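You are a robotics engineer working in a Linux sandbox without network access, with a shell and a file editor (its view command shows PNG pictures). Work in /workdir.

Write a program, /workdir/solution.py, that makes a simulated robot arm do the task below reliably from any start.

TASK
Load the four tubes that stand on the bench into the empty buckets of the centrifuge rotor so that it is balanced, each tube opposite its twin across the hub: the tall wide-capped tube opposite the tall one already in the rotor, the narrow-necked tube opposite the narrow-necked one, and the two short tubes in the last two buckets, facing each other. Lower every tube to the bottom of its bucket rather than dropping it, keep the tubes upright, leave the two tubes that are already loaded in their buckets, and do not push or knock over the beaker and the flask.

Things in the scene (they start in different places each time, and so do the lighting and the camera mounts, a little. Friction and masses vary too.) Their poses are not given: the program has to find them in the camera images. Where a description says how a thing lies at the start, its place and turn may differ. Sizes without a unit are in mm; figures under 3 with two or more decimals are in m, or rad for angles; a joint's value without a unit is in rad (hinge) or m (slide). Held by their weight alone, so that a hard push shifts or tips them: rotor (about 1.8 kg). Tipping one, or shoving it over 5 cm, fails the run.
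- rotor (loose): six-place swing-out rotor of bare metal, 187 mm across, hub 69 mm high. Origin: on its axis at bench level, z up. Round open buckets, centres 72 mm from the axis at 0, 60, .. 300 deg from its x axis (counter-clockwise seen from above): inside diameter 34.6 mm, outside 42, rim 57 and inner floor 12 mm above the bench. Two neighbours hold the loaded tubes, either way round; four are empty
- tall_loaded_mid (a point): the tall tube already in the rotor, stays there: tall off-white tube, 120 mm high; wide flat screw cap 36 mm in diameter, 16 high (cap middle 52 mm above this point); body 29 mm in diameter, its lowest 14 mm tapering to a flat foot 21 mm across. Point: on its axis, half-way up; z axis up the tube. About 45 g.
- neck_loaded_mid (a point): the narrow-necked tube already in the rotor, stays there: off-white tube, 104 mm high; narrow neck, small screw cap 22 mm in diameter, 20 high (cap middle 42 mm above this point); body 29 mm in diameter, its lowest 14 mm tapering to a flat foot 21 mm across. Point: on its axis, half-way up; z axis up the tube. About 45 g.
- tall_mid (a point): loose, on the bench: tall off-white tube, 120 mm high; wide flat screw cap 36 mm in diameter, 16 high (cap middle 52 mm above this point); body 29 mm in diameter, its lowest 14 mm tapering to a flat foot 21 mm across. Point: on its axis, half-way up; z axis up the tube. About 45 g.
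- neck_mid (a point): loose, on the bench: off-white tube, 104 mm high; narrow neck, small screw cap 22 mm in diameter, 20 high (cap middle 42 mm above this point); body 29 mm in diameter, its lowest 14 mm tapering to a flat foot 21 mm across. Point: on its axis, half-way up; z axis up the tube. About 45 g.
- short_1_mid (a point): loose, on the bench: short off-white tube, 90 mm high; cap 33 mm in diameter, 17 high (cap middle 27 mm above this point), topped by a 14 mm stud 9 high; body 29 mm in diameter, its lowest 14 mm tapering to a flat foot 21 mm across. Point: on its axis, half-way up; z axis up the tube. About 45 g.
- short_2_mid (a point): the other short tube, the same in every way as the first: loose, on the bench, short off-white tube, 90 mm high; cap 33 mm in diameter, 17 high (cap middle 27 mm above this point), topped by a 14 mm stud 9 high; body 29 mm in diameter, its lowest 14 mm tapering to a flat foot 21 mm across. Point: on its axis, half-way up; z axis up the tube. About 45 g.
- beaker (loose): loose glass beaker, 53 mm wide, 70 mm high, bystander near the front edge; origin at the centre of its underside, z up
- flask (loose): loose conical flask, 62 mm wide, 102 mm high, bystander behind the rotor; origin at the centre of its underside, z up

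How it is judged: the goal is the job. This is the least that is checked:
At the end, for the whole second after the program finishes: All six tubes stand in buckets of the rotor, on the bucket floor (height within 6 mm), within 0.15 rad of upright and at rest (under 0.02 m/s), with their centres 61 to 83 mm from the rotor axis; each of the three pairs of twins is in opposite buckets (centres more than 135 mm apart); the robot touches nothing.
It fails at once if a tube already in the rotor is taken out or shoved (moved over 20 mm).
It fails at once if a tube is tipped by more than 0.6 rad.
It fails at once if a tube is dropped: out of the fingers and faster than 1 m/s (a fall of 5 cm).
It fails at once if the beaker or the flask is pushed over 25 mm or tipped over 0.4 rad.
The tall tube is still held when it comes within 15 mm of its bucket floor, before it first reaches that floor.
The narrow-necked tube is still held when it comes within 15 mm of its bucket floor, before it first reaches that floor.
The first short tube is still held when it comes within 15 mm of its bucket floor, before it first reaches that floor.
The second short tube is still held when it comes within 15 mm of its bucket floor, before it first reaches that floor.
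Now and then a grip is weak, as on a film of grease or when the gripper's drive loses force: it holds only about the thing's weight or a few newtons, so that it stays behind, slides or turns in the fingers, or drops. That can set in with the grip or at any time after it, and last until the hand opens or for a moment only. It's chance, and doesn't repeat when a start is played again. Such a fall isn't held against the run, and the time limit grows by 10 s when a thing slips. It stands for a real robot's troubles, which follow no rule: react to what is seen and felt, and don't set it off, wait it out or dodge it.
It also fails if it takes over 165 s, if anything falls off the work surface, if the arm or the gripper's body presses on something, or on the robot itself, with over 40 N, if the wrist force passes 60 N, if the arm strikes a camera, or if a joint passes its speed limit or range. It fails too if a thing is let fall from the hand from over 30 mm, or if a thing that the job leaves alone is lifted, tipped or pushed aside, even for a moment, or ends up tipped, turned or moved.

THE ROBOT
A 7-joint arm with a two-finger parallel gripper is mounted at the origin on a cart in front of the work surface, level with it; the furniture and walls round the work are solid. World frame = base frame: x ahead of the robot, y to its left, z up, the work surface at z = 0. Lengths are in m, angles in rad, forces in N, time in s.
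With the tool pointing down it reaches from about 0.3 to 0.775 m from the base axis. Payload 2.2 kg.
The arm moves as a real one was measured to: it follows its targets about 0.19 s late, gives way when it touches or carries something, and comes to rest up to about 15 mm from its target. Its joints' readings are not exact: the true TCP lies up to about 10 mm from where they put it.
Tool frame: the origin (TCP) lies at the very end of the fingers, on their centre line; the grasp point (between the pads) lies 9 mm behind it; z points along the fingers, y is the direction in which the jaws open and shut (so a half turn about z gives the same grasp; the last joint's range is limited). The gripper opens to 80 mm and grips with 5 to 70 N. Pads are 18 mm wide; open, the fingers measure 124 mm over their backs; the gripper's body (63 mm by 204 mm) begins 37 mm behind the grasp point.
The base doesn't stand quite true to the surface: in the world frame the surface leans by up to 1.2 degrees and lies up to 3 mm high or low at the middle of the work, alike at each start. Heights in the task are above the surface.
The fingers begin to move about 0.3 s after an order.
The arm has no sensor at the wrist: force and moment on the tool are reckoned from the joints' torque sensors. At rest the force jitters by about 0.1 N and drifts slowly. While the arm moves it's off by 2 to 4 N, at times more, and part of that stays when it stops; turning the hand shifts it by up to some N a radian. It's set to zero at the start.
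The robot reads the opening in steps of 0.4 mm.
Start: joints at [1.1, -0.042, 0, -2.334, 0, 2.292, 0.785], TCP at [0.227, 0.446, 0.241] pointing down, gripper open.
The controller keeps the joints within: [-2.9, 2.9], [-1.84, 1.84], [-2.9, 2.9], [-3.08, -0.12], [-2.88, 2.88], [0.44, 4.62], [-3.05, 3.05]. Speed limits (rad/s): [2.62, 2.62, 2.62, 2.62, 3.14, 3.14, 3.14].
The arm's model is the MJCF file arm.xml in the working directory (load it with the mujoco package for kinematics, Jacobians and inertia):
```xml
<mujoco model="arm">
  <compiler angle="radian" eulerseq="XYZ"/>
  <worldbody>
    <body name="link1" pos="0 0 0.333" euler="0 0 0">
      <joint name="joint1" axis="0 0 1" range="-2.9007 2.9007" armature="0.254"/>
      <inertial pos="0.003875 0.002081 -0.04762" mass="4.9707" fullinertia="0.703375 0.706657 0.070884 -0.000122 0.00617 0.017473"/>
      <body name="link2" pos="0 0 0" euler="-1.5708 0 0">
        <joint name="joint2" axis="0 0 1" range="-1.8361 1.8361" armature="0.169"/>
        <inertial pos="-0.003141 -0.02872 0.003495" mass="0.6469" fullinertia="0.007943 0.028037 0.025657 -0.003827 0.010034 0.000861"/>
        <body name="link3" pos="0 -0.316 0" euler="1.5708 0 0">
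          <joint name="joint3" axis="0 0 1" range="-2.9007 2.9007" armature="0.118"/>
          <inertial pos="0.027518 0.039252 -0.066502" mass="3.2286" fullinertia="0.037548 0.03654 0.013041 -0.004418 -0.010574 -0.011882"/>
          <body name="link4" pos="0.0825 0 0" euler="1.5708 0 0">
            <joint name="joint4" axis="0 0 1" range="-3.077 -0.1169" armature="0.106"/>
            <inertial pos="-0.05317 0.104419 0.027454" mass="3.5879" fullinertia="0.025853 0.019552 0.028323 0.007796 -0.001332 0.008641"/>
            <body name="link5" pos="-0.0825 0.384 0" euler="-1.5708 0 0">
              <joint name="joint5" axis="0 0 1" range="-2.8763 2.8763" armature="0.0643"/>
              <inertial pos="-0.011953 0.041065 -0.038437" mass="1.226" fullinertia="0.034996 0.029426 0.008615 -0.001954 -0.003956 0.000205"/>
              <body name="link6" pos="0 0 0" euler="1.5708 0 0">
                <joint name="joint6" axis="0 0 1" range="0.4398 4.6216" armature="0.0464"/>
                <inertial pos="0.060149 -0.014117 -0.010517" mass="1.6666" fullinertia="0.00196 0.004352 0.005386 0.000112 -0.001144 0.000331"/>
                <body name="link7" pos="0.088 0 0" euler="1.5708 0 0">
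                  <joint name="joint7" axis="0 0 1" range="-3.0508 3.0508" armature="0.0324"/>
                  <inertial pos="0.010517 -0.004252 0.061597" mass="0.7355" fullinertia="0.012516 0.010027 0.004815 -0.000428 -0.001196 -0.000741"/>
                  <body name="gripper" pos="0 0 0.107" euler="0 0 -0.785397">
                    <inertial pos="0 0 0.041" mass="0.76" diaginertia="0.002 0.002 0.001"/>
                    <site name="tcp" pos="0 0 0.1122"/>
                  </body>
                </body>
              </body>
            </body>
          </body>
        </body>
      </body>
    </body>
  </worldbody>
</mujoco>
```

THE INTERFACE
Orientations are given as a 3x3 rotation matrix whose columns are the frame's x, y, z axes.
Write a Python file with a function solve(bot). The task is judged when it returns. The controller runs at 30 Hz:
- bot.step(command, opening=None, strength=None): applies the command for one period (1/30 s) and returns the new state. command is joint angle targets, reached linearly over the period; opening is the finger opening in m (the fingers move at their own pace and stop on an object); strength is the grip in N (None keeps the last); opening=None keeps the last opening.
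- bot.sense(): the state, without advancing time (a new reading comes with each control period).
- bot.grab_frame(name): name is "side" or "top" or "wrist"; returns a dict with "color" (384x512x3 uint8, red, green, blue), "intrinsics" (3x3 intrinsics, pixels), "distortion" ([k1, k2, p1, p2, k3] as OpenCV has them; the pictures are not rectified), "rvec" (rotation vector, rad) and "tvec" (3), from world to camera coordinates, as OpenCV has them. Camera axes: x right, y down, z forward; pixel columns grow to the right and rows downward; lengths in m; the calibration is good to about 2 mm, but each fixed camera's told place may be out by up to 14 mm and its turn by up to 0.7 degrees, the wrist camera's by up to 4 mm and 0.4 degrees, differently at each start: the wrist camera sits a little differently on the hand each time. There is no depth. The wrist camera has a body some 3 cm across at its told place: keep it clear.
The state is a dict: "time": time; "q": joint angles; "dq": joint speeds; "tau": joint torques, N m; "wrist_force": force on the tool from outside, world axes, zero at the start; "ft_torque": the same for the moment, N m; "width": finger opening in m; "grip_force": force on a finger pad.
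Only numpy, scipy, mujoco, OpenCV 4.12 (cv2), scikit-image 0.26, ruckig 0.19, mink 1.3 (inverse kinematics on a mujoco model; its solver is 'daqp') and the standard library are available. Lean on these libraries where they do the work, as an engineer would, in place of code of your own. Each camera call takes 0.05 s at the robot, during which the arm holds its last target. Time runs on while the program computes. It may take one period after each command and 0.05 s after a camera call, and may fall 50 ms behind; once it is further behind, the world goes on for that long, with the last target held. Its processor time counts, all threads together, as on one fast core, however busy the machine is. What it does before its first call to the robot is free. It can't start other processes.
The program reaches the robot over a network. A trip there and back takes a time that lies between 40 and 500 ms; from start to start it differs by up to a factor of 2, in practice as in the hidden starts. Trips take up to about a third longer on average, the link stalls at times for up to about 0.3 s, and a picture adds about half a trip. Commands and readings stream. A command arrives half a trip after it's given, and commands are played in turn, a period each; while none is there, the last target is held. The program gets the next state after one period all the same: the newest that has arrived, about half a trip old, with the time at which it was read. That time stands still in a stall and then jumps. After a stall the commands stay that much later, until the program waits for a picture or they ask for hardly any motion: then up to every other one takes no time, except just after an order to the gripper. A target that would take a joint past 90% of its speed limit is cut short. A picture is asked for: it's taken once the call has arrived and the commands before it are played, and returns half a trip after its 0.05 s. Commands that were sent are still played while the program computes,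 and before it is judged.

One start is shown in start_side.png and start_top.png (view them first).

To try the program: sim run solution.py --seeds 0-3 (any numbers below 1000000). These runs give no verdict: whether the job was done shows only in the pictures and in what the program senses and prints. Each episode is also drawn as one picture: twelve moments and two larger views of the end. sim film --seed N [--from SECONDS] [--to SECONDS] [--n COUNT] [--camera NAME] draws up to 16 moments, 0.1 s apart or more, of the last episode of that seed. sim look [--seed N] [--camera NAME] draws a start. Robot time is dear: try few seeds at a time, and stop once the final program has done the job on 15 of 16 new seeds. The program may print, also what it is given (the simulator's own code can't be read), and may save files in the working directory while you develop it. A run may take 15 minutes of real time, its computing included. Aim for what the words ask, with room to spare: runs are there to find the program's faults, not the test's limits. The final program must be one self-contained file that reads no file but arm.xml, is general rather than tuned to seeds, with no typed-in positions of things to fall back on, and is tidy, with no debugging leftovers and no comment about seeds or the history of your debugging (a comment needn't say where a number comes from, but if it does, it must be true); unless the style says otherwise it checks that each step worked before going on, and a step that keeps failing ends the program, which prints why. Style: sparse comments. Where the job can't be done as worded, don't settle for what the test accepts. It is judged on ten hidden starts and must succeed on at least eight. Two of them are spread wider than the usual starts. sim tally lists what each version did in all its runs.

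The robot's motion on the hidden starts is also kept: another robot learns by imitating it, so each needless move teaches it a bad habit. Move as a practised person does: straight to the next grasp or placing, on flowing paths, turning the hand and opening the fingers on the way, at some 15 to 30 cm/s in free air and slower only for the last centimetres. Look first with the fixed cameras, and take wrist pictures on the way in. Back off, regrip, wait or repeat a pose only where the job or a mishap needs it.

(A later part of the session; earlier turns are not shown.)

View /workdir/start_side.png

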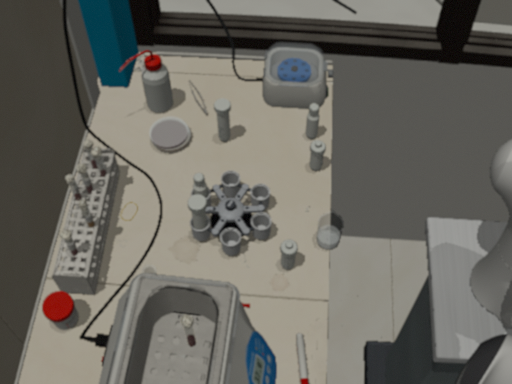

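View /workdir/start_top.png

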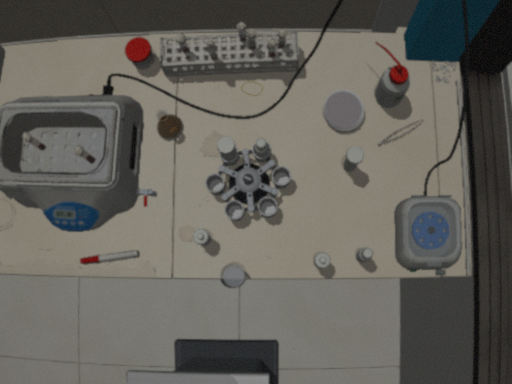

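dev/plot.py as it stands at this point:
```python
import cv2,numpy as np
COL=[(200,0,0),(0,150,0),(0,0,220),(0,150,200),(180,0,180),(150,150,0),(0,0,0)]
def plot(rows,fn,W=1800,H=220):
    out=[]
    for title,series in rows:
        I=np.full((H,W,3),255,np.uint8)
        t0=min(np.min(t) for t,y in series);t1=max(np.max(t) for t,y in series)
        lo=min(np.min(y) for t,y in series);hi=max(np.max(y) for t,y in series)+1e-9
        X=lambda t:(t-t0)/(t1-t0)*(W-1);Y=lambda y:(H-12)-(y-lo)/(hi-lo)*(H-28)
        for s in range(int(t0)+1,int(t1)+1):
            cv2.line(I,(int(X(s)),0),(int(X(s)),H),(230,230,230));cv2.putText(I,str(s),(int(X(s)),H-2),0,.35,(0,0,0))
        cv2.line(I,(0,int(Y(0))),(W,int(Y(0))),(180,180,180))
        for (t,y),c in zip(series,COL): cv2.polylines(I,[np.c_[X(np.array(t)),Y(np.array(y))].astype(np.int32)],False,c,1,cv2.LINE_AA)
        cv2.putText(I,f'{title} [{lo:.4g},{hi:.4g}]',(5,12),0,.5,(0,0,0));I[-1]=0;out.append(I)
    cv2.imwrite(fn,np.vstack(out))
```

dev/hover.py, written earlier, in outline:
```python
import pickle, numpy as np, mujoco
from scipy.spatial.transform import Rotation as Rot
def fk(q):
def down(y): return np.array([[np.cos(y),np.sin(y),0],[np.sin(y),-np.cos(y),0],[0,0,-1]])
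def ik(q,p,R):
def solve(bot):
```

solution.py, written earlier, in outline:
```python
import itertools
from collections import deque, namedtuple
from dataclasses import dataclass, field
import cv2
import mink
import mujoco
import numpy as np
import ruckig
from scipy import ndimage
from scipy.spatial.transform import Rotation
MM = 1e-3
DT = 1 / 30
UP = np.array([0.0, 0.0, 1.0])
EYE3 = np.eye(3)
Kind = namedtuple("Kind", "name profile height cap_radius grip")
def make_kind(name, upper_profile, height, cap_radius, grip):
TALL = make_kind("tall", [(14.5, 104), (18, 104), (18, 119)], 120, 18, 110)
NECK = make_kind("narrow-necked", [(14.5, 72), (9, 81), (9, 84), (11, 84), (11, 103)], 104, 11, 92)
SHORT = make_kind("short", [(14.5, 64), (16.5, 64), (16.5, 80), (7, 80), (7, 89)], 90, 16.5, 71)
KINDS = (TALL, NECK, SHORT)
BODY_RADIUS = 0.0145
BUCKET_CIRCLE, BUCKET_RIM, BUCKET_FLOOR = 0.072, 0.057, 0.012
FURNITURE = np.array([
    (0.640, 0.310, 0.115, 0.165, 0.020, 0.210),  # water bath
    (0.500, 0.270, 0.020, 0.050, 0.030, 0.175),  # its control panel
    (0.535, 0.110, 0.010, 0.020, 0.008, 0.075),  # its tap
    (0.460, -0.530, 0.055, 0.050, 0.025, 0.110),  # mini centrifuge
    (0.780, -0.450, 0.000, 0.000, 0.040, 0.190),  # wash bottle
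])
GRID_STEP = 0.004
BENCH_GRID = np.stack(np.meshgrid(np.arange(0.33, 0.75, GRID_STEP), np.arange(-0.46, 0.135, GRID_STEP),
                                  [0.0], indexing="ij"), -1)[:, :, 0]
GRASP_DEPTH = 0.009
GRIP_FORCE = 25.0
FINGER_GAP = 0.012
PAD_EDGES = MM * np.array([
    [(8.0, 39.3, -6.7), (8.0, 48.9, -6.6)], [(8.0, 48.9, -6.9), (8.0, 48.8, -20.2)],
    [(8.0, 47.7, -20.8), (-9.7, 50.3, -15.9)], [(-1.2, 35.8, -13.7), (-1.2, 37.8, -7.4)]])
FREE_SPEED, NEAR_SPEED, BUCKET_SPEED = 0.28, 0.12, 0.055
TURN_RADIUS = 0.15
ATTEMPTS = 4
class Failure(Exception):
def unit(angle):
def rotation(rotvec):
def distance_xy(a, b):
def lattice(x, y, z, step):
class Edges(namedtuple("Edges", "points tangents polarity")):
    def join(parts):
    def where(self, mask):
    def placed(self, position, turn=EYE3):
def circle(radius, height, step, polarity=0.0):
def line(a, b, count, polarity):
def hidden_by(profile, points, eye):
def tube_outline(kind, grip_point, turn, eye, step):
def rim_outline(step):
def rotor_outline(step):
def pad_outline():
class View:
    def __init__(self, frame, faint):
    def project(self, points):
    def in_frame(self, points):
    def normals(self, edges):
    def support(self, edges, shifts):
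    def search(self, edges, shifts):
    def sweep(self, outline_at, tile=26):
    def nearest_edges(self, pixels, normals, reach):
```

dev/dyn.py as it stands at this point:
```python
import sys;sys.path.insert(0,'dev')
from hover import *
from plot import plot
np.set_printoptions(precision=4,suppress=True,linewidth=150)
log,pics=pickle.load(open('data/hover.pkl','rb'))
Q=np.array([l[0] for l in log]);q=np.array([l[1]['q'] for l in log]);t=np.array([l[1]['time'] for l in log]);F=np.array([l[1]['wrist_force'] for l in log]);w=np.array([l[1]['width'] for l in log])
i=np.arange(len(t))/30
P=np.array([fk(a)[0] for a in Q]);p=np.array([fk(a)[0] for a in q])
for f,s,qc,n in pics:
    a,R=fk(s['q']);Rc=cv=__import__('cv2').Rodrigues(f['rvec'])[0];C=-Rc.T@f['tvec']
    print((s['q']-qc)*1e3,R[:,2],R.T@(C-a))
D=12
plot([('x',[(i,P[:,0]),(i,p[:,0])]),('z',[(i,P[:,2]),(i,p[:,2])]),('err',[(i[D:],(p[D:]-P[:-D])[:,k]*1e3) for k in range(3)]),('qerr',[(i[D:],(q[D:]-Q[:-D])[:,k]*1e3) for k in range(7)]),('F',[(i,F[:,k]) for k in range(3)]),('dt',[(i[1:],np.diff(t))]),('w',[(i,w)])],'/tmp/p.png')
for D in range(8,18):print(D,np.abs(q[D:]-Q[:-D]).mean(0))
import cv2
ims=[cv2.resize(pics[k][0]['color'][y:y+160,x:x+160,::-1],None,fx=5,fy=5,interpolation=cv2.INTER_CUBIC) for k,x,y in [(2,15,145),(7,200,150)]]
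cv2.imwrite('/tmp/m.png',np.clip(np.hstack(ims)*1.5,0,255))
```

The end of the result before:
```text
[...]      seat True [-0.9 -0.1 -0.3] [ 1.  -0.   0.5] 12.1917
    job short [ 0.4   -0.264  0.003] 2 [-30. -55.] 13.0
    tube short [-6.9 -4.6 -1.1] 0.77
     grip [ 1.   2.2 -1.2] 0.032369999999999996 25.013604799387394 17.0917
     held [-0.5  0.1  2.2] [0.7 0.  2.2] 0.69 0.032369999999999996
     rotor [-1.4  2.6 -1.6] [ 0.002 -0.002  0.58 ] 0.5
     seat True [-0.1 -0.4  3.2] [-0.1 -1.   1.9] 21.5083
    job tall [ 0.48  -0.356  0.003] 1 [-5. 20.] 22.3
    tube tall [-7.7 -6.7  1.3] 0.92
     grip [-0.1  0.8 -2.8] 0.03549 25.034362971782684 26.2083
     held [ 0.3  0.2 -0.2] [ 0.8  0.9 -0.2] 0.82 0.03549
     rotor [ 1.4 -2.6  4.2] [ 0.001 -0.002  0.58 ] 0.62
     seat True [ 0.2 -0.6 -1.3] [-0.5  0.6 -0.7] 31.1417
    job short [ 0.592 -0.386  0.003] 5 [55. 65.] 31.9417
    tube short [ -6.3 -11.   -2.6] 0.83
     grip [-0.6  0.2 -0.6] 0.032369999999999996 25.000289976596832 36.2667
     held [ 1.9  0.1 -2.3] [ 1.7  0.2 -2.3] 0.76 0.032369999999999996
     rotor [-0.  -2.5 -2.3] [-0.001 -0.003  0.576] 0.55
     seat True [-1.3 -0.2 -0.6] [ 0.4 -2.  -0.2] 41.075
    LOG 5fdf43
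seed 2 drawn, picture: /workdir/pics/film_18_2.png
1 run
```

```bash
cd /workdir; cat > dev/show.py <<'E'
import sys,pickle;sys.path.insert(0,'.');sys.path.insert(0,'dev')
from solution import *
from plot import plot
from hover import fk
L=pickle.load(open(f'data/run_{sys.argv[1]}.pkl','rb'))
st=[s for s in L['steps'] if s[3] is not None]
t=np.array([s[2]['time'] for s in st]);ref=np.array([s[3] for s in st]);P=[fk(s[2]['q']) for s in st];p=np.array([a for a,b in P]);tilt=np.array([b[:2,2] for a,b in P])
F=np.array([s[2]['wrist_force'] for s in st]);lag=st[0][4][1];i=np.arange(len(t))/30;print('lag',lag)
e=np.zeros_like(p);e[lag:]=p[lag:]-ref[:-lag,:3]
q=np.array([s[2]['q'] for s in st])
plot([('z',[(i,ref[:,2]),(i,p[:,2])]),('speed',[(i[1:],np.linalg.norm(np.diff(ref[:,:3],axis=0),axis=1)*30)]),('err',[(i,np.clip(e[:,k]*1e3,-8,8)) for k in range(3)]),('trim',[(i,np.array([s[4][0][k]*1e3 for s in st])) for k in range(3)]),('tilt,q3,q5',[(i,np.clip(a,-.04,.04)) for a in (tilt[:,0],tilt[:,1],q[:,2],q[:,4])]),('F',[(i,F[:,k]) for k in range(3)]),('w',[(i,[s[2]['width']*1e3 for s in st]),(i,[s[2]['grip_force'] for s in st])])],'/tmp/p.png')
ims=[]
for k,(n,f,_,s) in enumerate(L['frames']):
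    if k<3: continue
    I=(255*(cv2.resize(f['color'][...,::-1],None,fx=1.3,fy=1.3,interpolation=cv2.INTER_CUBIC)/255.)**.7).astype(np.uint8);v=View(f,1.5)
    for fit in L['fits']:
        if fit[0]==k:
            v.eye=fit[1]
            for u in (v.project(fit[6][0])+.5)*1.3-.5: cv2.circle(I,tuple((u*8).astype(int)),5,(0,255,0),-1,cv2.LINE_AA,3)
    cv2.putText(I,f'{k} {n} t={s["time"]:.1f}',(5,15),0,.5,(0,0,255));ims.append(I)
if len(sys.argv)>2: ims=[ims[int(k)-3] for k in sys.argv[2:]]
ims+=[ims[0]*0]*(-len(ims)%3)
cv2.imwrite('/tmp/m.png',np.vstack([np.hstack(ims[i:i+3]) for i in range(0,len(ims),3)]))
E
python dev/show.py 5fdf43
```

View /tmp/m.png

View /tmp/p.png

```text
lag 13
```

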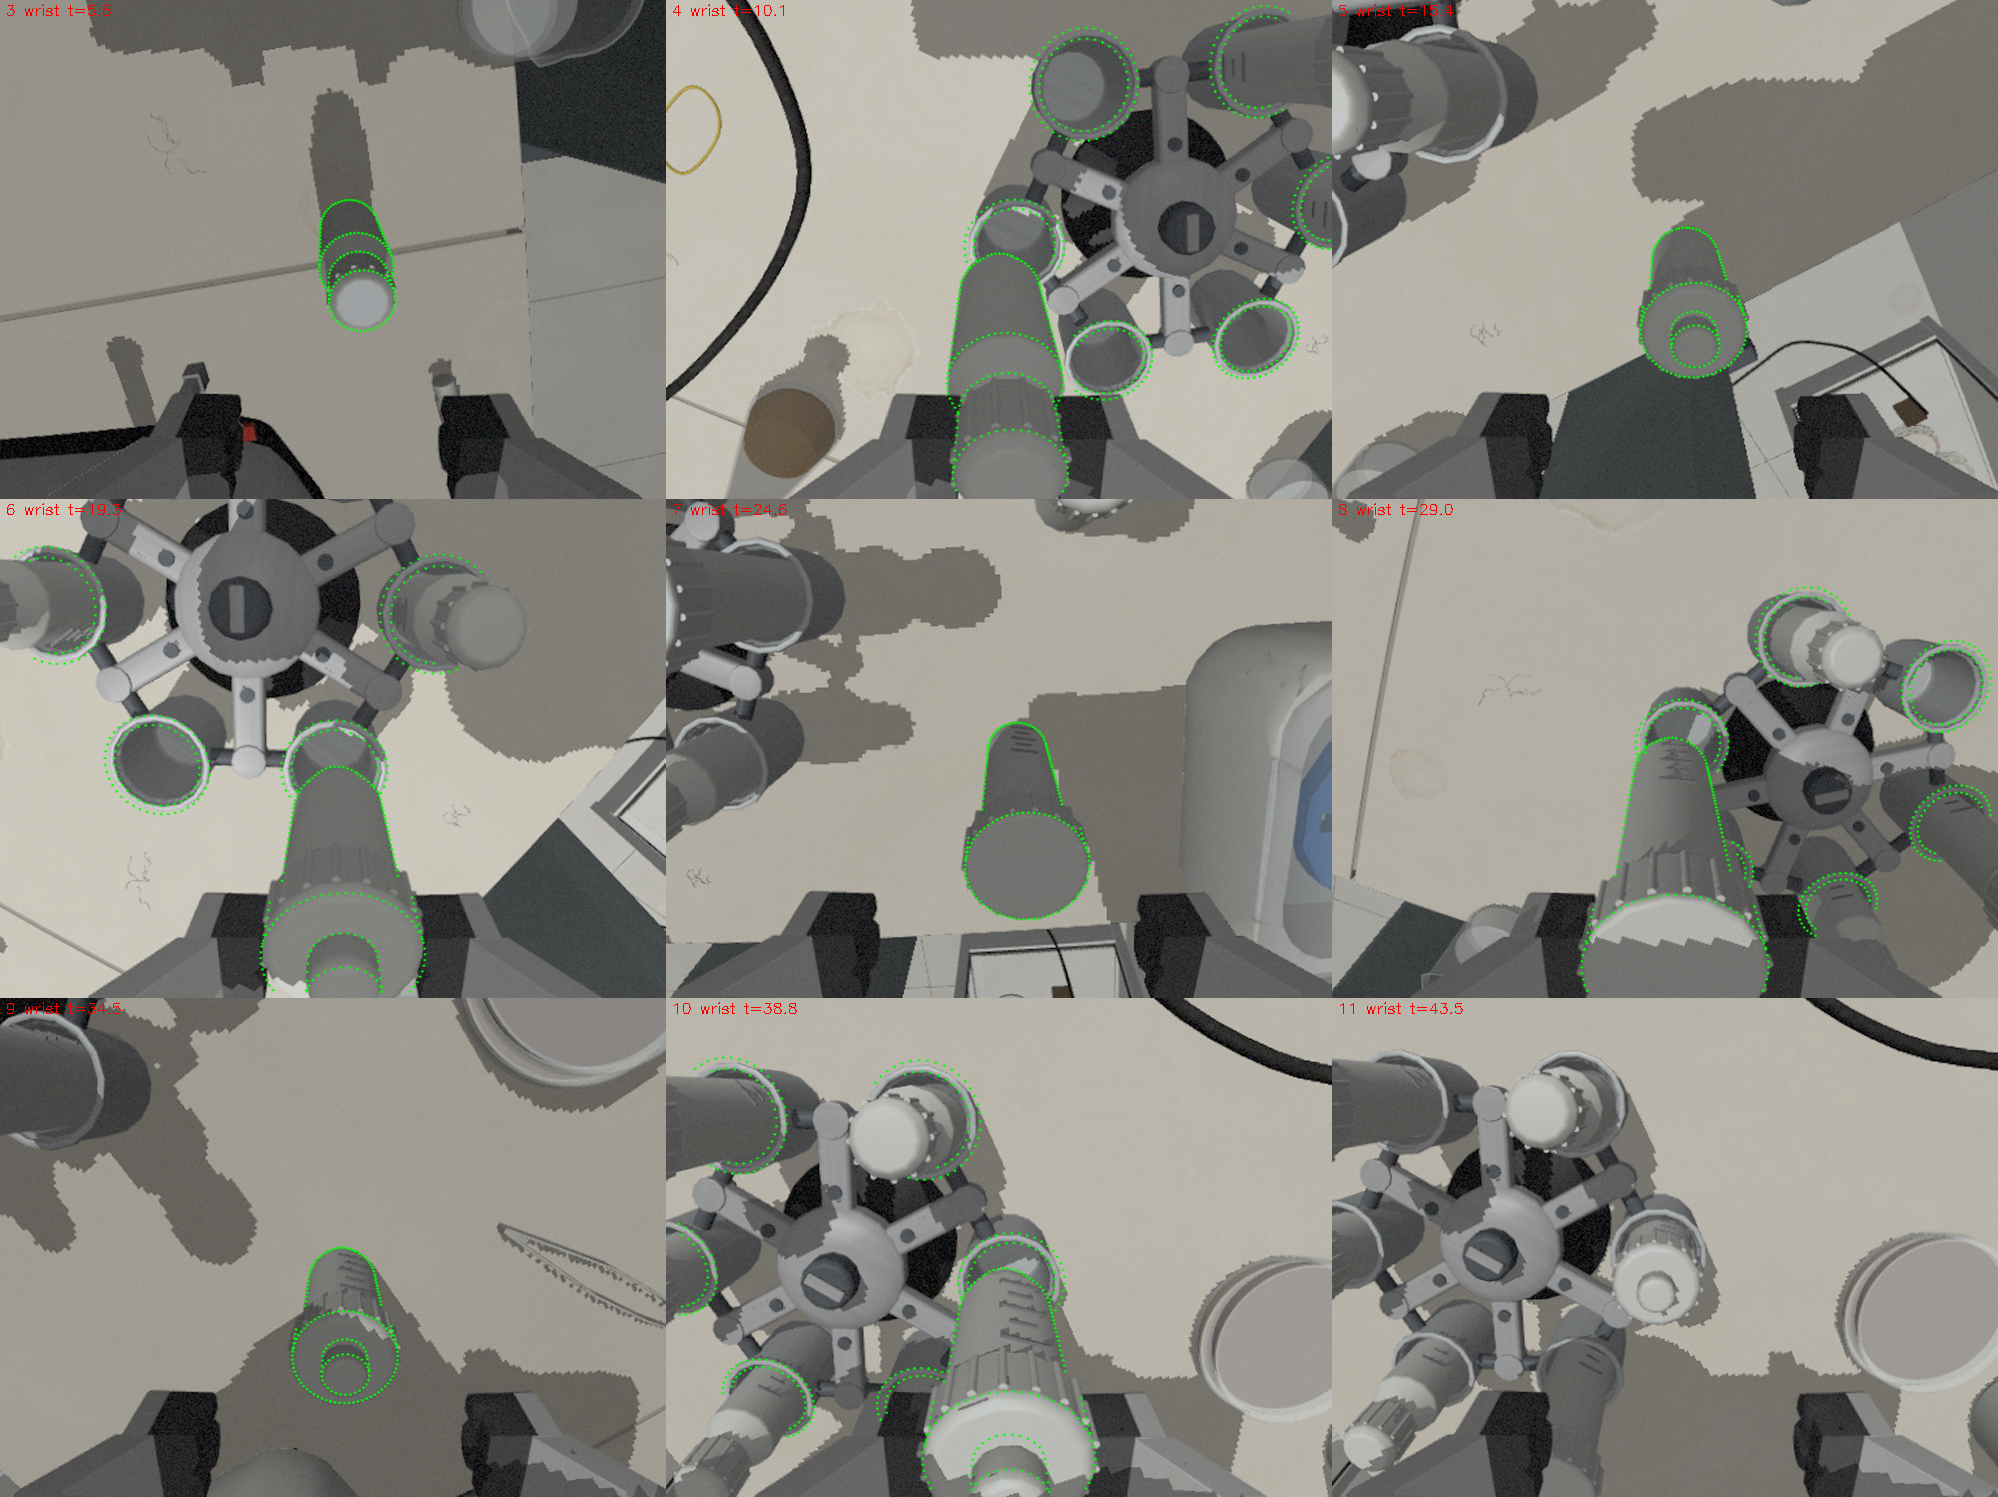

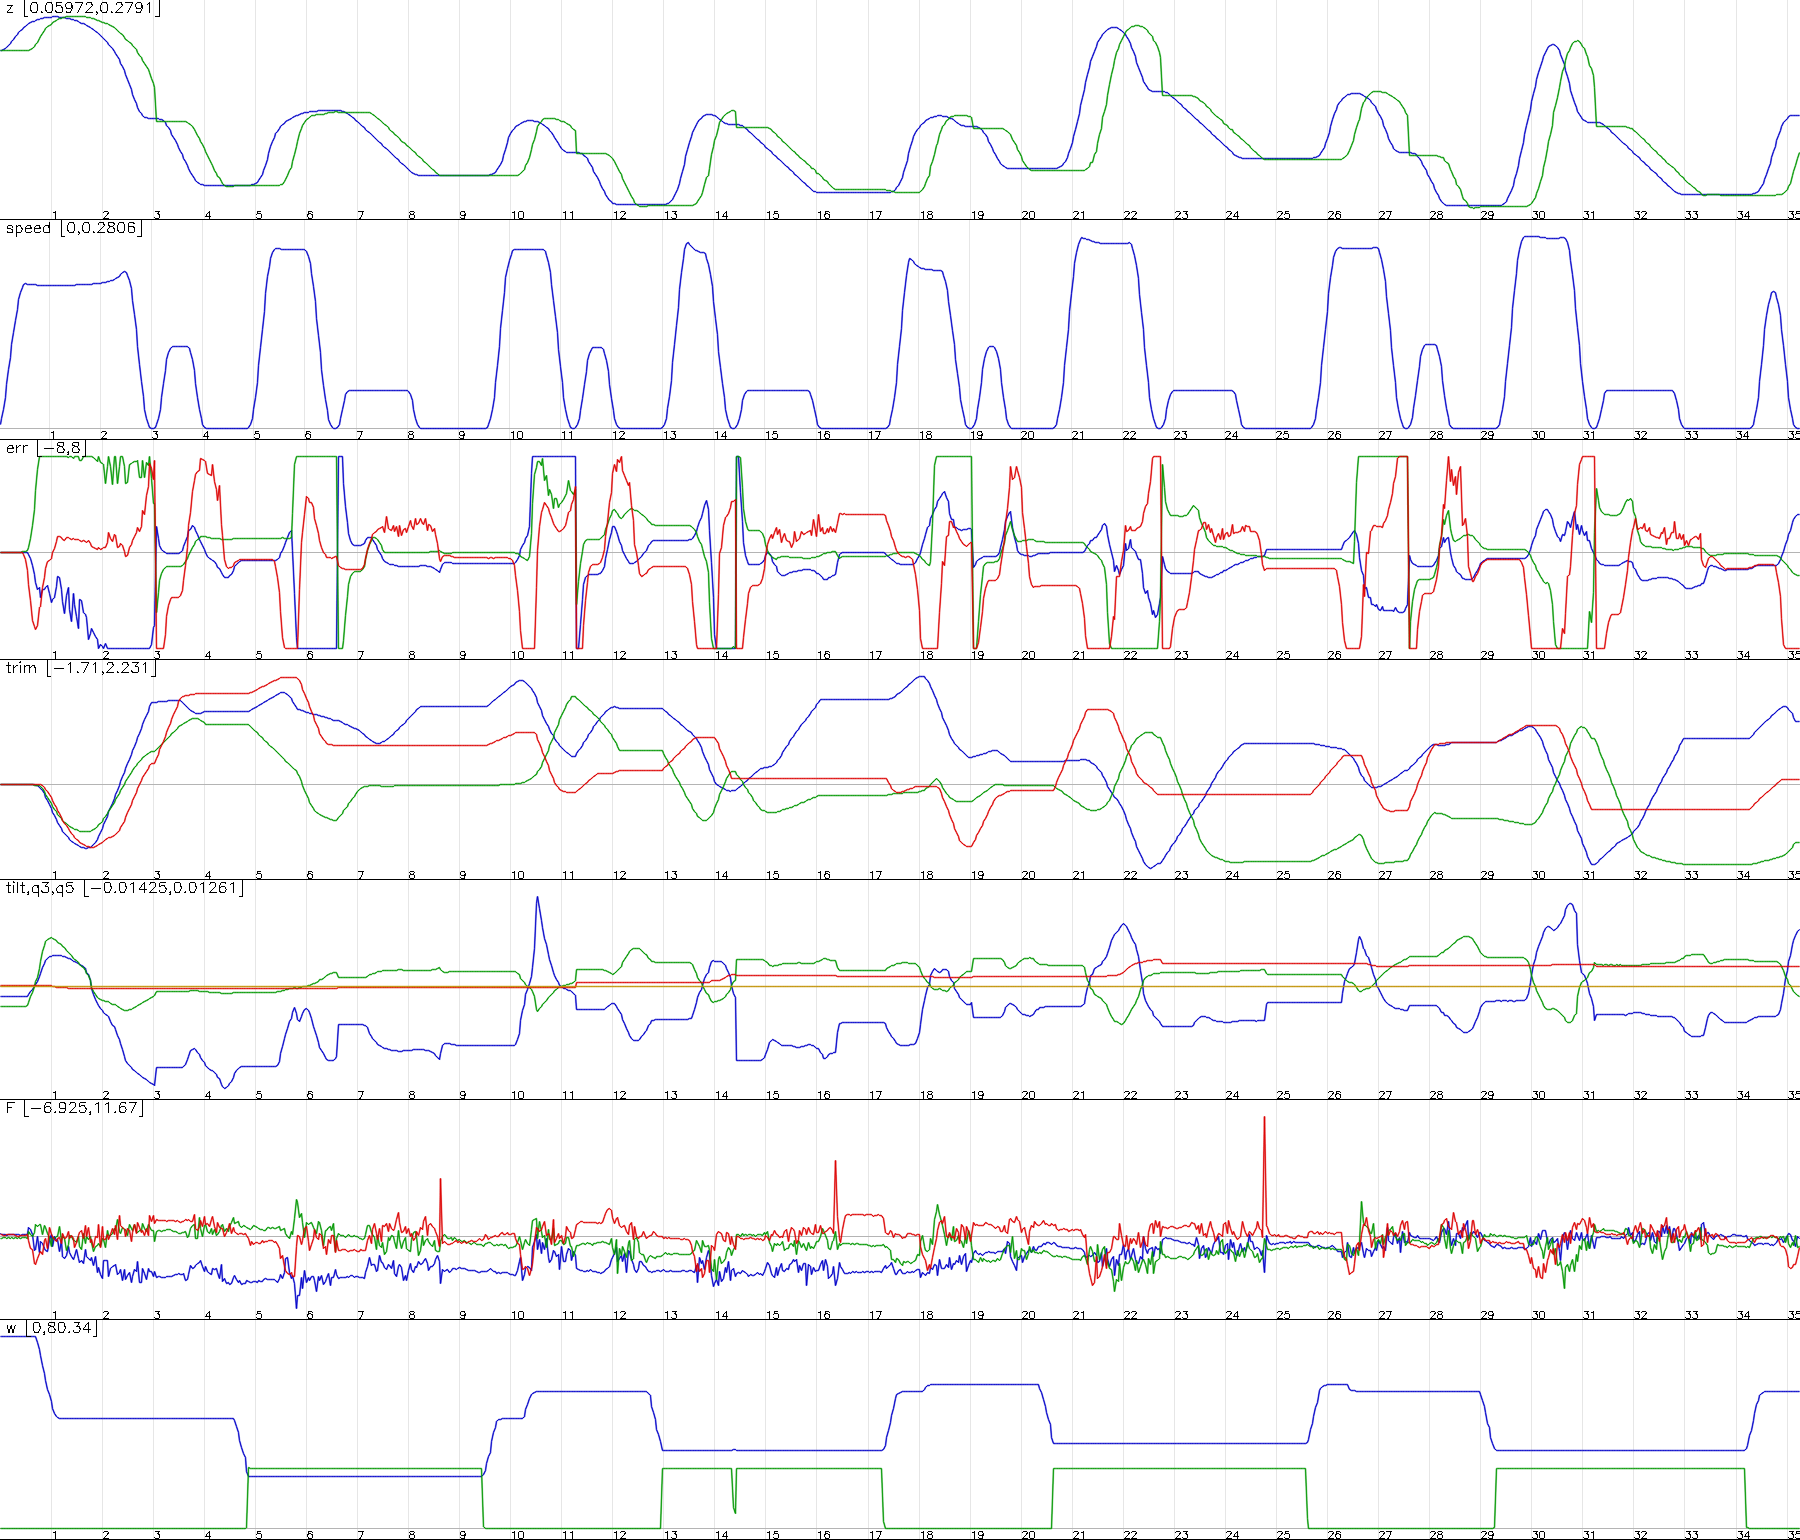

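```bash
cd /workdir; cat > dev/t6.py <<'E'
import sys,pickle;sys.path.insert(0,'.')
from solution import *
log,pics=pickle.load(open('data/hover.pkl','rb'))
L=pickle.load(open('data/run_5fdf43.pkl','rb'))
ims=[(pics[3][0],105,80),(pics[4][0],220,95),(L['frames'][6][1],75,160),(L['frames'][4][1],275,20),(L['frames'][10][1],135,35),(L['frames'][8][1],420,95)]
o=[np.clip(cv2.resize(f['color'][y:y+90,x:x+90,::-1],None,fx=7,fy=7,interpolation=cv2.INTER_CUBIC)*1.5,0,255).astype(np.uint8) for f,x,y in ims]
cv2.imwrite('/tmp/m.png',np.vstack([np.hstack(o[:3]),np.hstack(o[3:])]))
st=L['steps'];print([(round(s[2]['time'],2),round(s[2]['grip_force'],1),s[2]['width']) for s in st[425:440]])
E
python dev/t6.py
```

View /tmp/m.png

```text
[(18.29, 25.0, 0.032369999999999996), (18.32, 25.0, 0.032369999999999996), (18.35, 25.0, 0.032369999999999996), (18.38, 25.0, 0.032369999999999996), (18.41, 25.0, 0.032369999999999996), (18.45, 25.0, 0.032369999999999996), (18.49, 8.5, 0.03276), (18.52, 6.1, 0.03276), (19.36, 25.0, 0.032369999999999996), (19.39, 25.0, 0.032369999999999996), (19.43, 25.0, 0.032369999999999996), (19.46, 25.0, 0.032369999999999996), (19.5, 25.0, 0.032369999999999996), (19.52, 25.0, 0.032369999999999996), (19.55, 25.0, 0.032369999999999996)]
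```

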